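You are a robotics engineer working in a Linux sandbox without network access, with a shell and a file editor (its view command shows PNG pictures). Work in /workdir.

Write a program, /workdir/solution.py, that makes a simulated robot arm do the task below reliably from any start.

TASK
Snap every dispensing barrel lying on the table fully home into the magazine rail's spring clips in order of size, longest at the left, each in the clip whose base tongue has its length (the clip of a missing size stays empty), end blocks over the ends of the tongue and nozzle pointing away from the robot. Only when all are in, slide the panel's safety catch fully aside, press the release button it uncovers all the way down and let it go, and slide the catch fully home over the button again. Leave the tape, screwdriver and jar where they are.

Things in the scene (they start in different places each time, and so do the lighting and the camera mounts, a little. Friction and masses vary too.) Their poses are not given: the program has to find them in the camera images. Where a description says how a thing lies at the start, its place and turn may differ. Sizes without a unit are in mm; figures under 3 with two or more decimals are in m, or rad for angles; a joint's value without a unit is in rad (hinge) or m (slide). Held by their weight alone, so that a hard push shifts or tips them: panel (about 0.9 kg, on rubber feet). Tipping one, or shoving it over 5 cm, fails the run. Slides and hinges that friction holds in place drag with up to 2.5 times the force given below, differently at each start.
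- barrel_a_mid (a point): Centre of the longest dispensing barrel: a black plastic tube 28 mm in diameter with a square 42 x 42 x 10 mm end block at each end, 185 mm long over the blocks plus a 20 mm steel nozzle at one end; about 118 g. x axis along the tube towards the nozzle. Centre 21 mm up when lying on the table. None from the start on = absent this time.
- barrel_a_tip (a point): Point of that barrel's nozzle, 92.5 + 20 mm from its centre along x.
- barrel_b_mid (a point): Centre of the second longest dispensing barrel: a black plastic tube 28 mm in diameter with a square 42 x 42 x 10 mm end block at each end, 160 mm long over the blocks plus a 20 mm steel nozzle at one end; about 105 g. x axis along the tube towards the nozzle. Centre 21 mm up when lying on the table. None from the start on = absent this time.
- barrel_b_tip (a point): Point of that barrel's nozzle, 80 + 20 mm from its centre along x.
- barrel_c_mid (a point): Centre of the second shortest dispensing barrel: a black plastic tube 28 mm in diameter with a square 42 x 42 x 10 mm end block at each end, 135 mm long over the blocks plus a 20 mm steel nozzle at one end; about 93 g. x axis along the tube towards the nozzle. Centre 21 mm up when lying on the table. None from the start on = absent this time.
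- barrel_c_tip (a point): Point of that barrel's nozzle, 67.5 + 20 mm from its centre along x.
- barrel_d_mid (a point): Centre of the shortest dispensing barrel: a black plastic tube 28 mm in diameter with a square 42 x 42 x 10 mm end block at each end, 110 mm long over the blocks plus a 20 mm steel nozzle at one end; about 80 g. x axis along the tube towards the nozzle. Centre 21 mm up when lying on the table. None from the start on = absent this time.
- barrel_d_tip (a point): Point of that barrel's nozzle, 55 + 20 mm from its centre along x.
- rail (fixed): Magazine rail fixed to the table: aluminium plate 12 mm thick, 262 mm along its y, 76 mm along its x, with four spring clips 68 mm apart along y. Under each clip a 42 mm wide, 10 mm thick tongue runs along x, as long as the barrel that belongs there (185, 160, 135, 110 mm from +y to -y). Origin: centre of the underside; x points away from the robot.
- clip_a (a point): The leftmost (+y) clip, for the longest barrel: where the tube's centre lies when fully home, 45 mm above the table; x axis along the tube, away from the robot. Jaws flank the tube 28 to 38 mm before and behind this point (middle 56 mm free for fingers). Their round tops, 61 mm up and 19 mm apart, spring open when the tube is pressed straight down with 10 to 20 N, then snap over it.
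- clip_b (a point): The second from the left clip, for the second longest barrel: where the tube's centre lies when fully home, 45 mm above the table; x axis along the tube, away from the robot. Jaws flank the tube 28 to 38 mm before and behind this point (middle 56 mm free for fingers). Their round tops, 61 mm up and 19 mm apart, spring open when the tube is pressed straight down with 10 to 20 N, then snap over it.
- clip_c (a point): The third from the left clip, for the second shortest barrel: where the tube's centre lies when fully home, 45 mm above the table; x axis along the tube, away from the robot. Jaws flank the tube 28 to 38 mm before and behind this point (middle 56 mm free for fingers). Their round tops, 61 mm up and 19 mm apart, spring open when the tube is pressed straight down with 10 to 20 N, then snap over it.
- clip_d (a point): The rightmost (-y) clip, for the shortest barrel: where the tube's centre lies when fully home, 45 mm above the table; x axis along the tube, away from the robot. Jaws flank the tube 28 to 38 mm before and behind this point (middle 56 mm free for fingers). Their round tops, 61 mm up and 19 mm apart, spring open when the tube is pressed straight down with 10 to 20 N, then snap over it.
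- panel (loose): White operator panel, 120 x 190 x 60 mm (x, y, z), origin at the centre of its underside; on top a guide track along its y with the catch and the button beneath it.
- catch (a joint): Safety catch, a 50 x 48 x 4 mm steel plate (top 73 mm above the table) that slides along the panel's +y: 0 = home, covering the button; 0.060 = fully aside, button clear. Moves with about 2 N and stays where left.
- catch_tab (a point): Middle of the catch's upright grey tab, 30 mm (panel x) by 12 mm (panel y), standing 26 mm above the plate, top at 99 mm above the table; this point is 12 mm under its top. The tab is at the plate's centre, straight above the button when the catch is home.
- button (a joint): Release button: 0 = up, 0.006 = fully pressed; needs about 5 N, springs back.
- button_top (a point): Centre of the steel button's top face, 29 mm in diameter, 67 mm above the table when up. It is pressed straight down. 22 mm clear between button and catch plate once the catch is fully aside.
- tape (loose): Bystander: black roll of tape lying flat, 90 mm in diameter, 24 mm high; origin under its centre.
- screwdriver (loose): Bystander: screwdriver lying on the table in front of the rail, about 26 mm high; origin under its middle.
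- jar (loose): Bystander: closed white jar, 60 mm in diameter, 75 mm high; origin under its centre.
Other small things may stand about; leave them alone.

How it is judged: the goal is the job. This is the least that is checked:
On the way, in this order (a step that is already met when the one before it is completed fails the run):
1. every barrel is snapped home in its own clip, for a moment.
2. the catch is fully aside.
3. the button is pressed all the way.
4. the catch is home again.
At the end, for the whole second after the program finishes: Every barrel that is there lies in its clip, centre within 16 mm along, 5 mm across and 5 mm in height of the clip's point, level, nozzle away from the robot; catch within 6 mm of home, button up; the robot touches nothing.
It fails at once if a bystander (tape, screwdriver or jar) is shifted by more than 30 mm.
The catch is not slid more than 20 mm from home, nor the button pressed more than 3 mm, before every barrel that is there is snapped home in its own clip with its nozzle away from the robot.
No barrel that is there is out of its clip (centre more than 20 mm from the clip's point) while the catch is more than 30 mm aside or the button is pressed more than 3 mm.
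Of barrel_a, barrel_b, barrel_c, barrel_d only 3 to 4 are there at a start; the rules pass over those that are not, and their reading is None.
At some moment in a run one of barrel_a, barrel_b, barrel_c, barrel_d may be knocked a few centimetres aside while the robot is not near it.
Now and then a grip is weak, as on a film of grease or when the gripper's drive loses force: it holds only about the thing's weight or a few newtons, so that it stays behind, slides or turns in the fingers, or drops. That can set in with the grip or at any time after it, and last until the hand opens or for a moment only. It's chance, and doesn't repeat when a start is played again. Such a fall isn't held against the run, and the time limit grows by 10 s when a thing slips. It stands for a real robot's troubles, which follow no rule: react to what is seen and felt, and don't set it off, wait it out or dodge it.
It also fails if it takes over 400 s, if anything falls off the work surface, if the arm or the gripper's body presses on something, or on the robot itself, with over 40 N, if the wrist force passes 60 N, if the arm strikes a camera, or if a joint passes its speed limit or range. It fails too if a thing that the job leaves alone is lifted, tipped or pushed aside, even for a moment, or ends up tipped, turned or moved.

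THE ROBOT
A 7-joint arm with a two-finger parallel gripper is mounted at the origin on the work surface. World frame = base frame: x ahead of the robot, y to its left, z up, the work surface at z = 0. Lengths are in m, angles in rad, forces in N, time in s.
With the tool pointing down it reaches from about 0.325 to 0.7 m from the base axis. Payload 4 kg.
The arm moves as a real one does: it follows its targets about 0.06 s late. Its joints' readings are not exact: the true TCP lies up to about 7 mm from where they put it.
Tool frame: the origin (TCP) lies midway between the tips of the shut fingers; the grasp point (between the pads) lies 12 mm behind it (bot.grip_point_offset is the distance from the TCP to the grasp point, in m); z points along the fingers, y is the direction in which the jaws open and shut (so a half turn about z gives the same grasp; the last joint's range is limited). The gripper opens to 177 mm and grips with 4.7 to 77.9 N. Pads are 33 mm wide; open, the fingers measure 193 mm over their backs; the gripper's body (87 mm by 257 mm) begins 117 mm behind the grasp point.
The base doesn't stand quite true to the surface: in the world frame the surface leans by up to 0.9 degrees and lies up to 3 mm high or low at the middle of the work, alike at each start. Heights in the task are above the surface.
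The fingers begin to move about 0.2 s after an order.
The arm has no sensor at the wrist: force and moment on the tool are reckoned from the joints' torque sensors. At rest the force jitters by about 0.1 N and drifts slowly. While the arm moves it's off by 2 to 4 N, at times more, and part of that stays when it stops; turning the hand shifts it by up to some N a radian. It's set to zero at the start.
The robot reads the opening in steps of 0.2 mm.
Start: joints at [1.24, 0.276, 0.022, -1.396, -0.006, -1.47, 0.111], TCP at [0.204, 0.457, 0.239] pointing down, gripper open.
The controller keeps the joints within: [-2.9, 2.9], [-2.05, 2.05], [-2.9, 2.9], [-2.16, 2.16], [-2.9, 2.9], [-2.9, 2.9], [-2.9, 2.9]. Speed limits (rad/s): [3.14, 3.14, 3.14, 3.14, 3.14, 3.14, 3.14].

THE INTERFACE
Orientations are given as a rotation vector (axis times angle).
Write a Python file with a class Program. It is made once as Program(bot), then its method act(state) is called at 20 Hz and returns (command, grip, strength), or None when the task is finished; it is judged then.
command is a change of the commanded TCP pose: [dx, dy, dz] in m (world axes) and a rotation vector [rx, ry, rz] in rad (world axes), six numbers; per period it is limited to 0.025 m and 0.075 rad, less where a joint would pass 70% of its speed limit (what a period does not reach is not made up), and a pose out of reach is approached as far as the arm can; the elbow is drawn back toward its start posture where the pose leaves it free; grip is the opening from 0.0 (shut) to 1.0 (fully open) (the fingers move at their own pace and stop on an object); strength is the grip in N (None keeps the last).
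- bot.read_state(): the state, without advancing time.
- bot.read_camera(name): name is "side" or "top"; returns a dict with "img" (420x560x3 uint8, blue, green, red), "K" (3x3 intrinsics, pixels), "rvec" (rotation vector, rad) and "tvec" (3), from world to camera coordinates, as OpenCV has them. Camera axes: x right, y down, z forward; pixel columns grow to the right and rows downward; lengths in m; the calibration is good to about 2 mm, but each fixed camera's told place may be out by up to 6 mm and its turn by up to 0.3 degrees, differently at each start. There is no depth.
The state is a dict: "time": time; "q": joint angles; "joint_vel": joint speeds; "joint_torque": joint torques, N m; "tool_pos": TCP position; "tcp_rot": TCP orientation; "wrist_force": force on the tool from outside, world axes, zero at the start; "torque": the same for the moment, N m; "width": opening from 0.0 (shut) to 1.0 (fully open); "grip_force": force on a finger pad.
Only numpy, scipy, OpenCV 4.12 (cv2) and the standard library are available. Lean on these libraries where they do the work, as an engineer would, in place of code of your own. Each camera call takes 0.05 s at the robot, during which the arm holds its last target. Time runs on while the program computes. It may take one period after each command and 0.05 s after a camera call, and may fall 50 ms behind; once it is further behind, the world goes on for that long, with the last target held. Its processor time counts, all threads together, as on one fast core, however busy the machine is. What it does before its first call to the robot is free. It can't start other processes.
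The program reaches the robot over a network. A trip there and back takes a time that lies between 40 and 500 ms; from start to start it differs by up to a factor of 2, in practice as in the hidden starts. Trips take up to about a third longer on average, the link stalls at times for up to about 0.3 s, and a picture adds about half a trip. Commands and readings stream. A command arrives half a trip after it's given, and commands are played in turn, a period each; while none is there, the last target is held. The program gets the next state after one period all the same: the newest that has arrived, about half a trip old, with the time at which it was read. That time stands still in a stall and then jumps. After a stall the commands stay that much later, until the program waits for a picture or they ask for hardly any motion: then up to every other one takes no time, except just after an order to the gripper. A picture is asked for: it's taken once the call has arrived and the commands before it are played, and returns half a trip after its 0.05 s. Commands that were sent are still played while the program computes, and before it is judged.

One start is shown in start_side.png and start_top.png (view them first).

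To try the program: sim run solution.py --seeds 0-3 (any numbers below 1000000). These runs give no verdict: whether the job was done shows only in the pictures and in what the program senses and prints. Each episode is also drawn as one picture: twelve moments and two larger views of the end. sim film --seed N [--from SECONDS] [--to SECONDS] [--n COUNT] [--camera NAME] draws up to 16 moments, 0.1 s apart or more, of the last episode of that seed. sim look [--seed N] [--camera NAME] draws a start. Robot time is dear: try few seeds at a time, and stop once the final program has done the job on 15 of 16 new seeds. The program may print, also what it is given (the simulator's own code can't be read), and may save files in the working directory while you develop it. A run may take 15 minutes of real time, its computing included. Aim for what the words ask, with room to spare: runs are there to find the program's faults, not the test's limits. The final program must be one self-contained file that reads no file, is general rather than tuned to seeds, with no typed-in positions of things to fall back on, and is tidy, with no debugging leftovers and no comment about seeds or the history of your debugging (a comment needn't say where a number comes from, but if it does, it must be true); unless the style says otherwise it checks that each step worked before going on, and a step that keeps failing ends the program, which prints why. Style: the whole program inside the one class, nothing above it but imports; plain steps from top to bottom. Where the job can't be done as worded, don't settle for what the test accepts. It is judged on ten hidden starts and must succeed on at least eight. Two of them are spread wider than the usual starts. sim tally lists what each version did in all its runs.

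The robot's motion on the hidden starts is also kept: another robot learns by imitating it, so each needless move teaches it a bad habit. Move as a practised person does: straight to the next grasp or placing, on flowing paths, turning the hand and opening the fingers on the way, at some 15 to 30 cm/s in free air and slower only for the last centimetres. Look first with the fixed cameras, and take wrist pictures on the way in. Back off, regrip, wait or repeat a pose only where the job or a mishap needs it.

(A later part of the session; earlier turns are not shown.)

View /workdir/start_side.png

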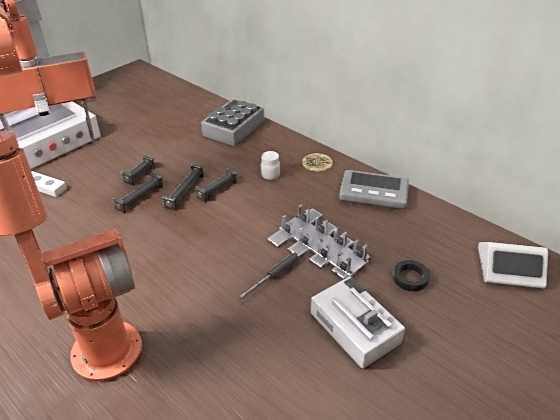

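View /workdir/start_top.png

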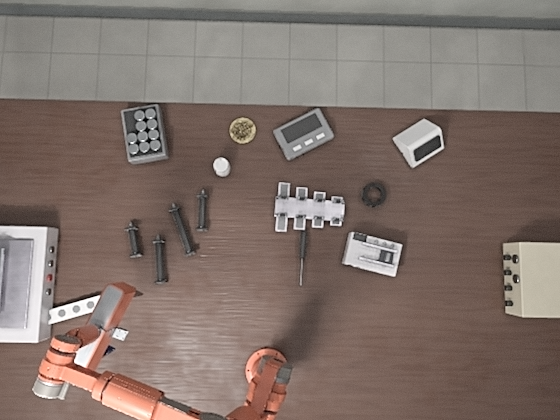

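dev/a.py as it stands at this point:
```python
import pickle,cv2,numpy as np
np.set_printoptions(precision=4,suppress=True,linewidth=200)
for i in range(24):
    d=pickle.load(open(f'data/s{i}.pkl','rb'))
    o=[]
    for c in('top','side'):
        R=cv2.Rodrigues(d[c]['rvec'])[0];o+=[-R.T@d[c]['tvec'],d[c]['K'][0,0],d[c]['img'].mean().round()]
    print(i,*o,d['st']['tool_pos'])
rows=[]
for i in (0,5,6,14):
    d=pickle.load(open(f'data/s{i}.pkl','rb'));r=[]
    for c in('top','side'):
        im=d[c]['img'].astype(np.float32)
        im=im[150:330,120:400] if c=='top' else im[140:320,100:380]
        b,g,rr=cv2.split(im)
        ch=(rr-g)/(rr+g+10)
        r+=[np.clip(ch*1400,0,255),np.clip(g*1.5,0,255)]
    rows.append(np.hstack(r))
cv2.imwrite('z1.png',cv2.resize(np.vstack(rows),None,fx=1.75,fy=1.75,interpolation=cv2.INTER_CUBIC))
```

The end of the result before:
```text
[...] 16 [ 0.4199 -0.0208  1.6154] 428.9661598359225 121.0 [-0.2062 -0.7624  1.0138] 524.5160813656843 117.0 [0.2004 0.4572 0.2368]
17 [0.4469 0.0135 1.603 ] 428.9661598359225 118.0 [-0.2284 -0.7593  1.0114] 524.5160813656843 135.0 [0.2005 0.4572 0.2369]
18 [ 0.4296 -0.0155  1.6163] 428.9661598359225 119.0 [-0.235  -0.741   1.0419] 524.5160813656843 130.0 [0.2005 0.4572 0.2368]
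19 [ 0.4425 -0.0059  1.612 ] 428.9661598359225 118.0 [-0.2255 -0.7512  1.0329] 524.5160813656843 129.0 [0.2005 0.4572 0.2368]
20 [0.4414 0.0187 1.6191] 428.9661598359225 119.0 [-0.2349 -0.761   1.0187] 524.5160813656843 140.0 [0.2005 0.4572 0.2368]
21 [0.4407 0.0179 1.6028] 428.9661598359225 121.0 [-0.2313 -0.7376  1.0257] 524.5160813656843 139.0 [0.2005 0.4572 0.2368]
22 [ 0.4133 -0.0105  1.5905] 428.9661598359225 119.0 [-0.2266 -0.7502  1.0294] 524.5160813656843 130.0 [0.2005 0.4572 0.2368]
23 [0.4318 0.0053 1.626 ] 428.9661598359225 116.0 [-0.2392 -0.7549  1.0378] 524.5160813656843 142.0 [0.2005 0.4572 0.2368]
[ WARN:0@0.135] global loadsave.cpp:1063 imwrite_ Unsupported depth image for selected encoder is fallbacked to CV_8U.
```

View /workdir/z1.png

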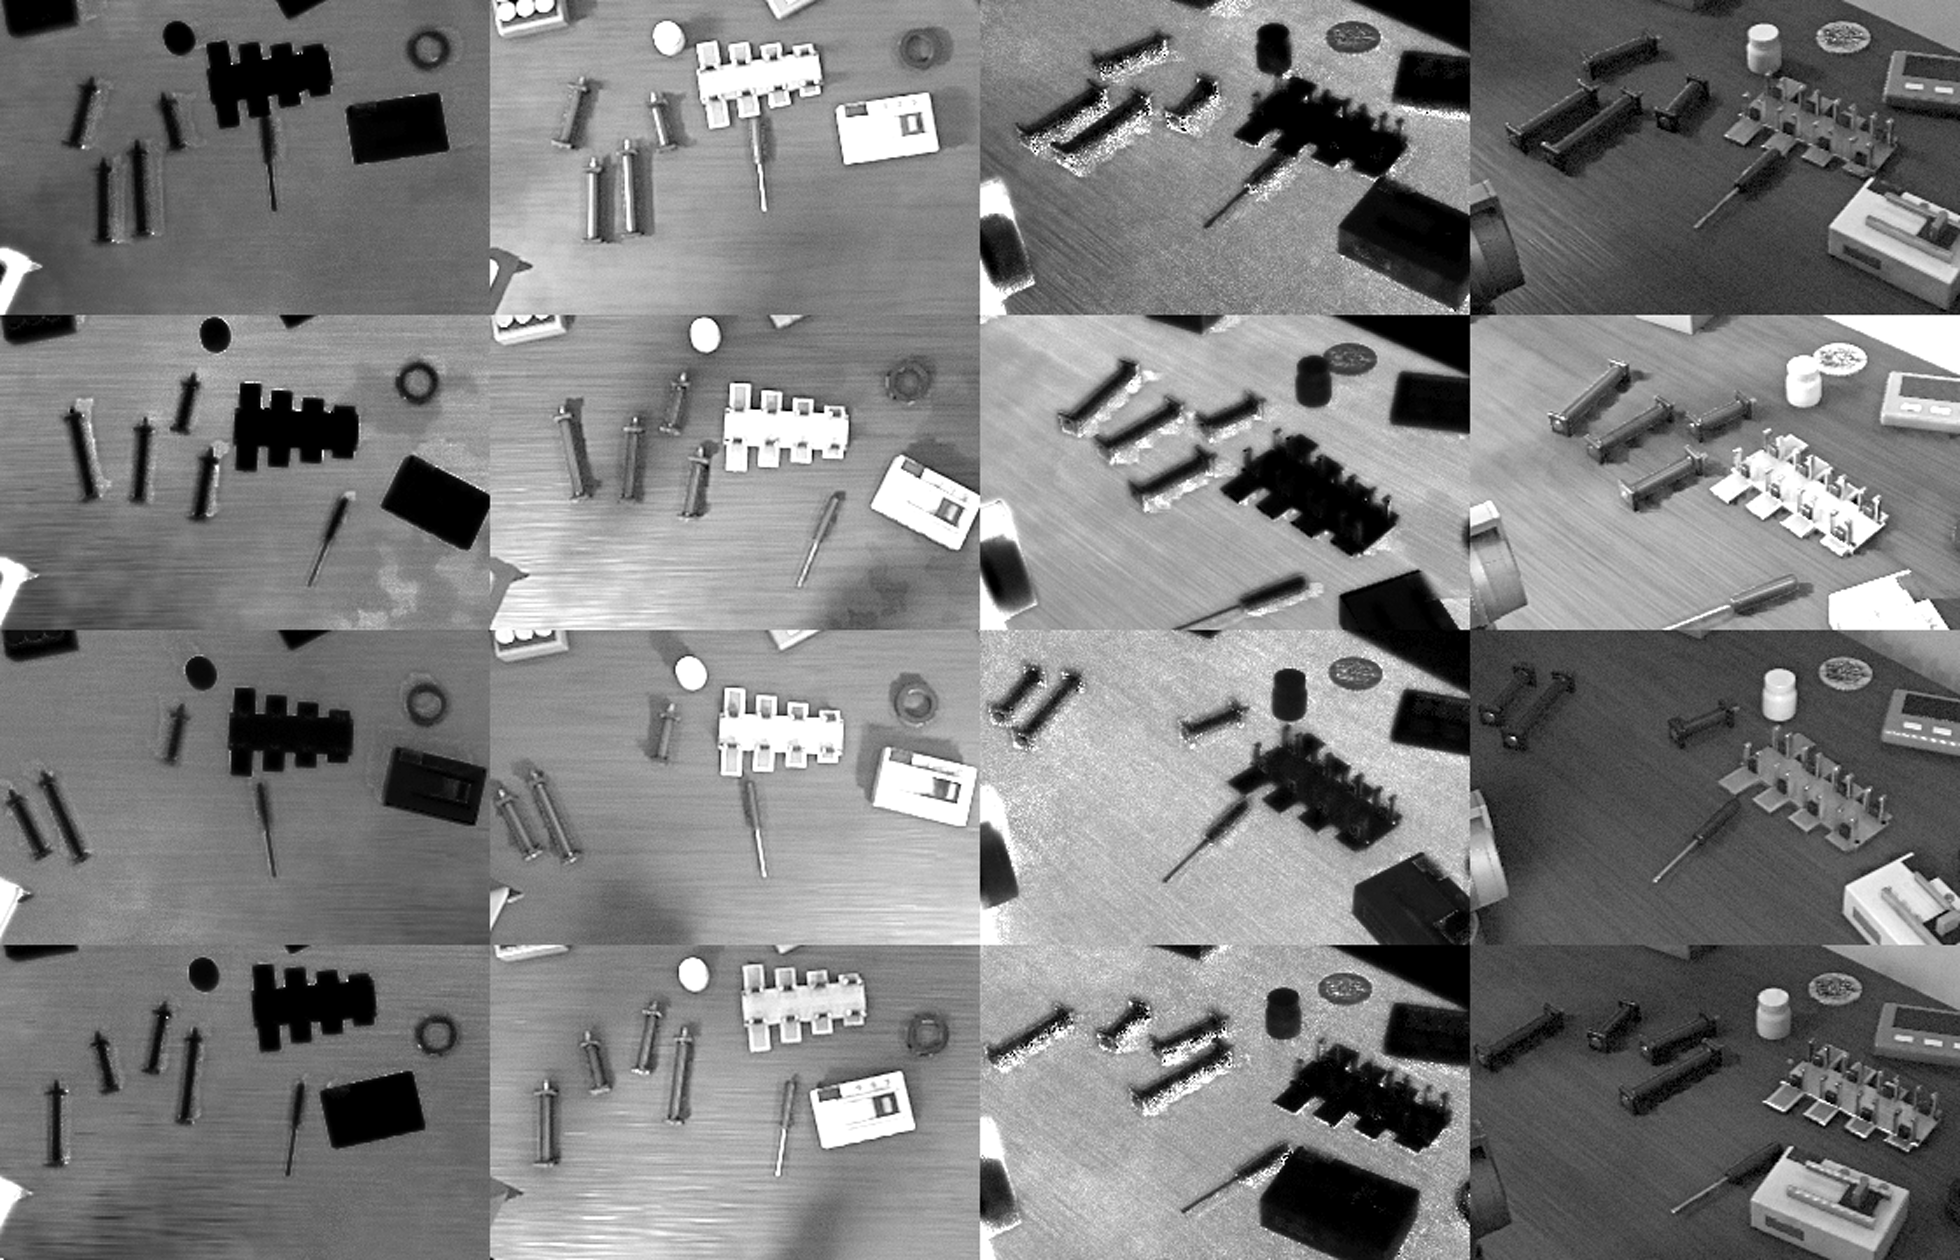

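```bash
cd /workdir; cat > dev/a.py <<'E'
import pickle,cv2,numpy as np
rows=[]
for i in (0,5,6,14):
    d=pickle.load(open(f'data/s{i}.pkl','rb'));r=[]
    for c in('top','side'):
        im=d[c]['img']
        y=cv2.cvtColor(im.astype(np.float32),cv2.COLOR_BGR2GRAY)
        b,g,rr=cv2.split(im.astype(np.float32))
        ch=rr-g
        ra=ch/(cv2.GaussianBlur(y,(0,0),1.0)+15)
        sl=np.s_[165:315,110:290] if c=='top' else np.s_[140:290,100:280]
        r+=[np.clip(f[sl]/np.median(f[sl])*160+20,0,255) for f in(ch,ra)]
    rows.append(np.hstack(r))
cv2.imwrite('z1.png',cv2.resize(np.vstack(rows).astype(np.uint8),None,fx=2.7,fy=2.7,interpolation=cv2.INTER_CUBIC))
E
python3 dev/a.py
```

View /workdir/z1.png

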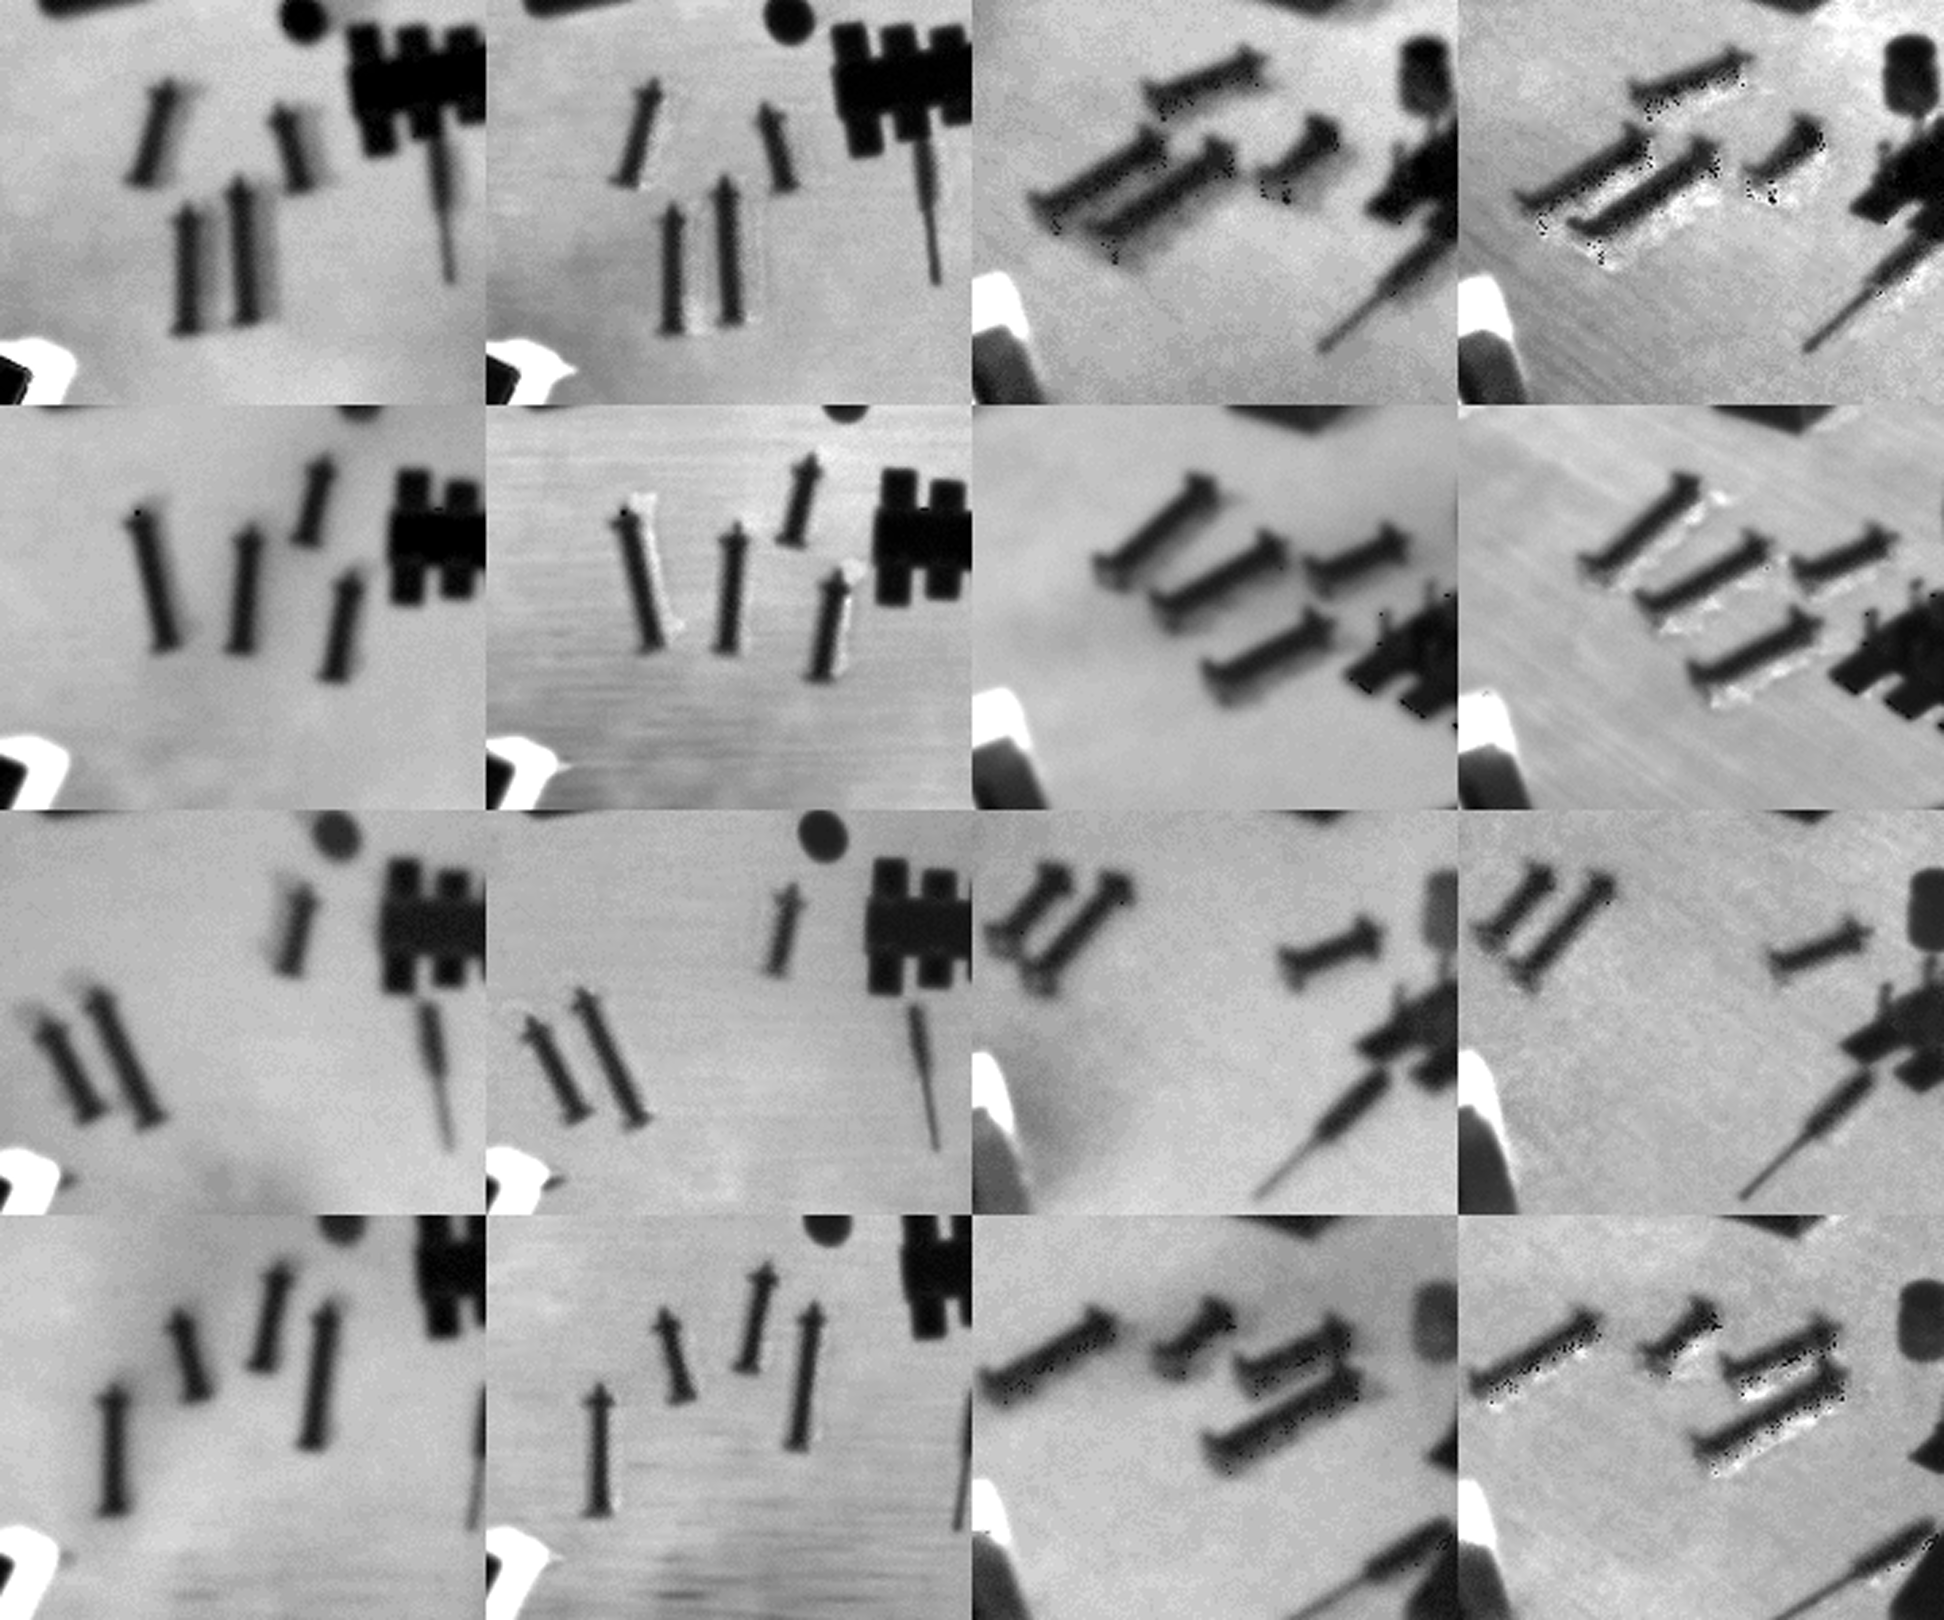

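```bash
cd /workdir; cat > dev/vis.py <<'E'
import pickle,cv2,numpy as np,itertools
from scipy.optimize import least_squares
from scipy.spatial.transform import Rotation as Rot
np.set_printoptions(precision=4,suppress=True,linewidth=200)
def view(d):
    im=d['img'].astype(np.float32)
    v=dict(K=d['K'],R=cv2.Rodrigues(d['rvec'])[0],t=np.ravel(d['tvec']).copy(),img=d['img'])
    v['Y']=cv2.cvtColor(im,cv2.COLOR_BGR2GRAY); v['C']=im[...,2]-im[...,1]
    r=v['C']/(cv2.GaussianBlur(v['Y'],(0,0),1.4)+5)
    v['r']=r
    loc=cv2.medianBlur(np.clip(r*400,0,255).astype(np.uint8),61)/400.
    v['g']=np.clip(1-r/np.maximum(loc,.7*np.median(r)),0,1).astype(np.float32)
    return v
def proj(v,P):
    p=(P@v['R'].T+v['t'])@v['K'].T
    return p[...,:2]/p[...,2:]
def back(v,uv,z):
    c=-v['R'].T@v['t'];d=v['R'].T@np.linalg.solve(v['K'],[*uv,1]);return c+d*(z-c[2])/d[2]
def box(x,y,z): return np.array(list(itertools.product(x,y,z)))/1000
def cyl(x,r):
    a=np.arange(16)*np.pi/8
    return np.array([[xx,r*np.cos(t),r*np.sin(t)] for xx in x for t in a])/1000
def barrel(L):
    h=L/2;s=(-21,21)
    return [cyl((-h,h),14),box((-h,10-h),s,s),box((h-10,h),s,s),cyl((h,h+20),5)]
LEN=(185,160,135,110)
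RAIL=[box((-38,38),(-131,131),(0,12))]+[box((-L/2,L/2),(102-68*i-21,102-68*i+21),(0,10)) for i,L in enumerate(LEN)]
JAWS=[box((sx*28,sx*38),(102-68*i+sy*13,102-68*i+sy*18),(12,63)) for i in range(4) for sx in(-1,1) for sy in(-1,1)]
PANEL=[box((-60,60),(-95,95),(2,60))]
def place(P,p,z):
    c,s=np.cos(p[2]),np.sin(p[2]);return P@np.array([[c,s,0],[-s,c,0],[0,0,1]])+[p[0],p[1],z]
def ortho(v,f,z,p=(.5,0,0),size=(.8,1.4),res=.003):
    u=(np.arange(int(size[0]/res))-(int(size[0]/res)-1)/2)*-res;w=(np.arange(int(size[1]/res))-(int(size[1]/res)-1)/2)*-res
    P=np.stack([*np.meshgrid(u,w,indexing='ij'),np.zeros((len(u),len(w)))],-1);P=place(P,p,z)
    return cv2.remap(f,proj(v,P).astype(np.float32),None,cv2.INTER_CUBIC),P
def coarse(v,parts,z,f):
    o,P=ortho(v,f,z,res=.005);best=(-9,)
    for a in np.radians(np.arange(-48,49,6)):
        T=np.zeros((67,67),np.float32)
        for q in parts: cv2.fillConvexPoly(T,cv2.convexHull(np.int32((33-place(q,(0,0,a),0)[:,1::-1]/.005)*16)),1,shift=4)
        W=cv2.dilate(T,np.ones((7,7)))-T
        s=cv2.filter2D(o,-1,T/T.sum()-W/W.sum());_,m,_,l=cv2.minMaxLoc(s)
        if m>best[0]:best=(m,np.r_[P[l[1],l[0],:2],a])
    return best
def sil(v,parts,p,z,o,shape,S=4):
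    m=np.zeros((shape[0]*S,shape[1]*S),np.uint8)
    for q in parts:
        uv=((proj(v,place(q,p,z))-o+.5)*S-.5)*16
        cv2.fillConvexPoly(m,cv2.convexHull(np.int32(uv)),255,shift=4)
    return cv2.resize(m,shape[::-1],interpolation=cv2.INTER_AREA).astype(np.float32)/255
def fit(v,parts,p,z,sig=1.4,it=6):
    p=np.array(p,float)
    uv=proj(v,place(np.vstack(parts),p,z));o=np.maximum(uv.min(0).astype(int)-12,0);e=uv.max(0).astype(int)+13
    sl=np.s_[o[1]:e[1],o[0]:e[0]];Y=v['Y'][sl];C=v['C'][sl]
    bl=lambda a:cv2.GaussianBlur(a,(0,0),sig)
    for _ in range(it):
        m=sil(v,parts,p,z,o,Y.shape);mb=cv2.GaussianBlur(m,(0,0),2.);band=(mb>.03)&(mb<.99)
        A=np.stack([bl(Y*(1-m))[band],bl(Y*m)[band],bl(1-m)[band]],1);c=C[band];w=np.ones(len(c))
        for _ in range(3):
            k=np.linalg.lstsq(A*w[:,None],c*w,rcond=None)[0];r=c-A@k;w=1/np.sqrt(1+(r/(2*np.median(abs(r))))**2)
        J=[]
        for d in np.diag([.002,.002,.02]):
            dm=sil(v,parts,p+d,z,o,Y.shape)-sil(v,parts,p-d,z,o,Y.shape)
            J.append(bl(dm*(Y*(k[1]-k[0])-k[2]))[band]/2/d.sum())
        J=np.c_[np.array(J).T,A];st=np.linalg.lstsq(J*w[:,None],r*w,rcond=None)[0][:3];p+=st
    return p,np.sqrt(np.mean(r**2))/np.std(c),st
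E
cat > dev/b.py <<'E'
from vis import *
import time
out=[]
for i in range(24):
    d=pickle.load(open(f'data/s{i}.pkl','rb'));T=view(d['top']);S=view(d['side'])
    br=T['g']*np.clip((T['Y']-np.median(T['Y']))/30,0,1)
    br=np.clip(1-T['r']/np.median(T['r']),0,1)
    s,r=coarse(T,RAIL,.01,br);s2,p=coarse(T,PANEL,.06,br*T['Y']/200)
    t=time.time()
    a=fit(T,RAIL+JAWS,r,0);b=fit(S,RAIL+JAWS,a[0],0);c=fit(T,PANEL,p,0);e=fit(S,PANEL,c[0],0)
    print(i,round(s,2),round(s2,2),a[0],(b[0]-a[0])*1e3,c[0],(e[0]-c[0])*1e3,np.array([a[1],b[1],c[1],e[1]]),round(time.time()-t,2))
    out.append((a[0],b[0],c[0],e[0]))
np.save('dev/fits.npy',out)
E
python3 dev/b.py
```

```text
0 0.81 0.86 [ 0.6475 -0.0078  0.1353] [  2.1005 -15.9594  -7.1859] [ 0.5284 -0.2734  0.1263] [  5.8855 -11.8902  -2.0296] [0.1844 0.572  0.1509 0.5836] 0.13
1 0.76 0.89 [ 0.6022 -0.0261 -0.148 ] [-7.0665 -0.5798  0.6631] [ 0.5298 -0.2878  0.1   ] [-1.2674  2.8275 81.1771] [0.2061 0.392  0.3129 0.7475] 0.12
2 0.79 0.8 [ 0.5383 -0.1327 -0.085 ] [ 4.1994 11.2591  2.2914] [ 0.4593 -0.4887 -0.3829] [ 4.7989 11.6637  4.7643] [0.1376 0.2927 0.2931 0.51  ] 0.13
3 0.76 0.83 [ 0.6337 -0.1607 -0.12  ] [1.5172 4.9139 0.3157] [ 0.5191 -0.4087 -0.232 ] [3.715  9.1201 4.4579] [0.1711 0.4105 0.2291 0.6256] 0.12
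4 0.7 0.8 [ 0.632  -0.1608 -0.1295] [3.7141 4.68   0.3192] [ 0.3854 -0.3075 -0.3524] [5.1824 3.2689 1.9839] [0.2646 0.3141 0.3191 0.4744] 0.12
5 0.81 0.87 [ 0.5585 -0.0761 -0.067 ] [5.317  6.5324 0.6125] [ 0.3988 -0.3661 -0.4975] [6.8615 5.0548 7.5912] [0.1349 0.2539 0.1817 0.3279] 0.12
6 0.74 0.74 [ 0.5965 -0.0722 -0.0355] [10.7323 11.6224  0.3964] [ 0.4875 -0.3705 -0.2251] [ 9.5974 12.348   0.4724] [0.1493 0.3524 0.3114 0.2605] 0.12
7 0.81 0.88 [ 0.6885  0.0017 -0.08  ] [ 0.0731 10.0202  5.2022] [ 0.537  -0.2961  0.1165] [ 1.0309 10.7278  1.2038] [0.1312 0.297  0.2618 0.364 ] 0.12
8 0.8 0.87 [ 0.5115 -0.0293  0.0838] [-0.8562 -3.1282 -0.1102] [ 0.5326 -0.3459 -0.042 ] [0.484  0.0808 6.1464] [0.1729 0.2563 0.2909 0.4225] 0.13
9 0.75 0.79 [ 0.6392 -0.1821  0.0804] [-11.0846   3.7177   4.9928] [ 0.4162 -0.3239 -0.1174] [-9.1976  7.3376  3.5813] [0.1407 0.5474 0.2792 0.4582] 0.13
10 0.7 0.84 [ 0.5851 -0.1927 -0.1083] [ 1.8594  9.6181 -7.3057] [ 0.3832 -0.2541  0.1024] [3.8221 9.9317 6.1578] [0.2279 0.3388 0.3219 0.5734] 0.13
11 0.77 0.84 [ 0.6163 -0.0267 -0.1383] [14.4112  8.4254 -0.4277] [ 0.4995 -0.3083 -0.3345] [15.2986  8.7934  4.596 ] [0.1822 0.3413 0.2339 0.5776] 0.13
12 0.81 0.8 [ 0.6178  0.0232 -0.0979] [-5.5899  6.7527  9.6014] [ 0.4524 -0.2863 -0.0974] [-0.7028  5.891  11.0134] [0.1995 0.3086 0.2552 0.3095] 0.13
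13 0.75 0.67 [ 0.6074 -0.1574 -0.0704] [-8.1986  0.8189 -1.8115] [ 0.3493 -0.2604 -0.2583] [-5.0394  4.652  -2.8316] [0.1496 0.2414 0.2027 0.5732] 0.13
14 0.83 0.77 [ 0.6684 -0.1122  0.1129] [ 2.0768 -1.7126 -6.4486] [ 0.4438 -0.2363  0.2383] [3.5399 0.2518 2.408 ] [0.1068 0.3073 0.1482 0.3233] 0.13
15 0.68 0.79 [ 0.6426  0.0222 -0.1367] [-2.2363 -1.8354 -4.1263] [ 0.4408 -0.3323 -0.1969] [-0.4229  0.8967  1.6814] [0.1418 0.2836 0.1797 0.2897] 0.12
16 0.77 0.84 [ 0.5792 -0.1165 -0.0459] [10.768   9.8656  6.2962] [ 0.3743 -0.2743  0.0179] [10.7414  6.6318  5.3364] [0.1629 0.3117 0.1639 0.3767] 0.13
17 0.7 0.79 [ 0.6329 -0.1936 -0.0386] [  7.9529  -3.6993 -18.9675] [ 0.468  -0.3002  0.0902] [13.3452 -2.6139 -2.8247] [0.1477 0.512  0.3304 0.6634] 0.13
18 0.78 0.73 [ 0.6485 -0.1315 -0.1251] [3.8235 7.9756 1.2367] [ 0.4597 -0.3999 -0.083 ] [ 4.2502  8.0432 -8.4158] [0.1443 0.3155 0.2469 0.438 ] 0.13
19 0.75 0.79 [ 0.5153 -0.0088 -0.1277] [ 3.978   2.1503 -1.5718] [ 0.3783 -0.2817 -0.1354] [ 3.1922  0.3804 -2.2213] [0.1618 0.2937 0.3377 0.4644] 0.12
20 0.74 0.67 [ 0.5598 -0.163   0.0088] [4.5078 7.5379 0.3252] [ 0.4285 -0.4109  0.1391] [ 7.9829  7.7799 -0.3486] [0.2162 0.4622 0.3123 0.528 ] 0.13
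21 0.69 0.9 [ 0.6593 -0.1088 -0.1256] [-11.4757  -8.6558  -0.7179] [ 0.5105 -0.357  -0.3875] [-9.7169 -5.4344  3.5296] [0.2164 0.2933 0.2483 0.3943] 0.13
22 0.81 0.9 [ 0.5892 -0.0877 -0.0859] [ 0.6402  5.9388 -3.5474] [ 0.4245 -0.374  -0.1025] [ 3.4067  5.7744 -2.6375] [0.1623 0.3012 0.2574 0.2349] 0.13
23 0.78 0.78 [ 0.6266 -0.0262 -0.1203] [-8.1172  5.3981  5.5914] [ 0.5831 -0.3233 -0.1376] [-5.9609  5.9182 12.0284] [0.1362 0.3358 0.1878 0.4011] 0.12
```

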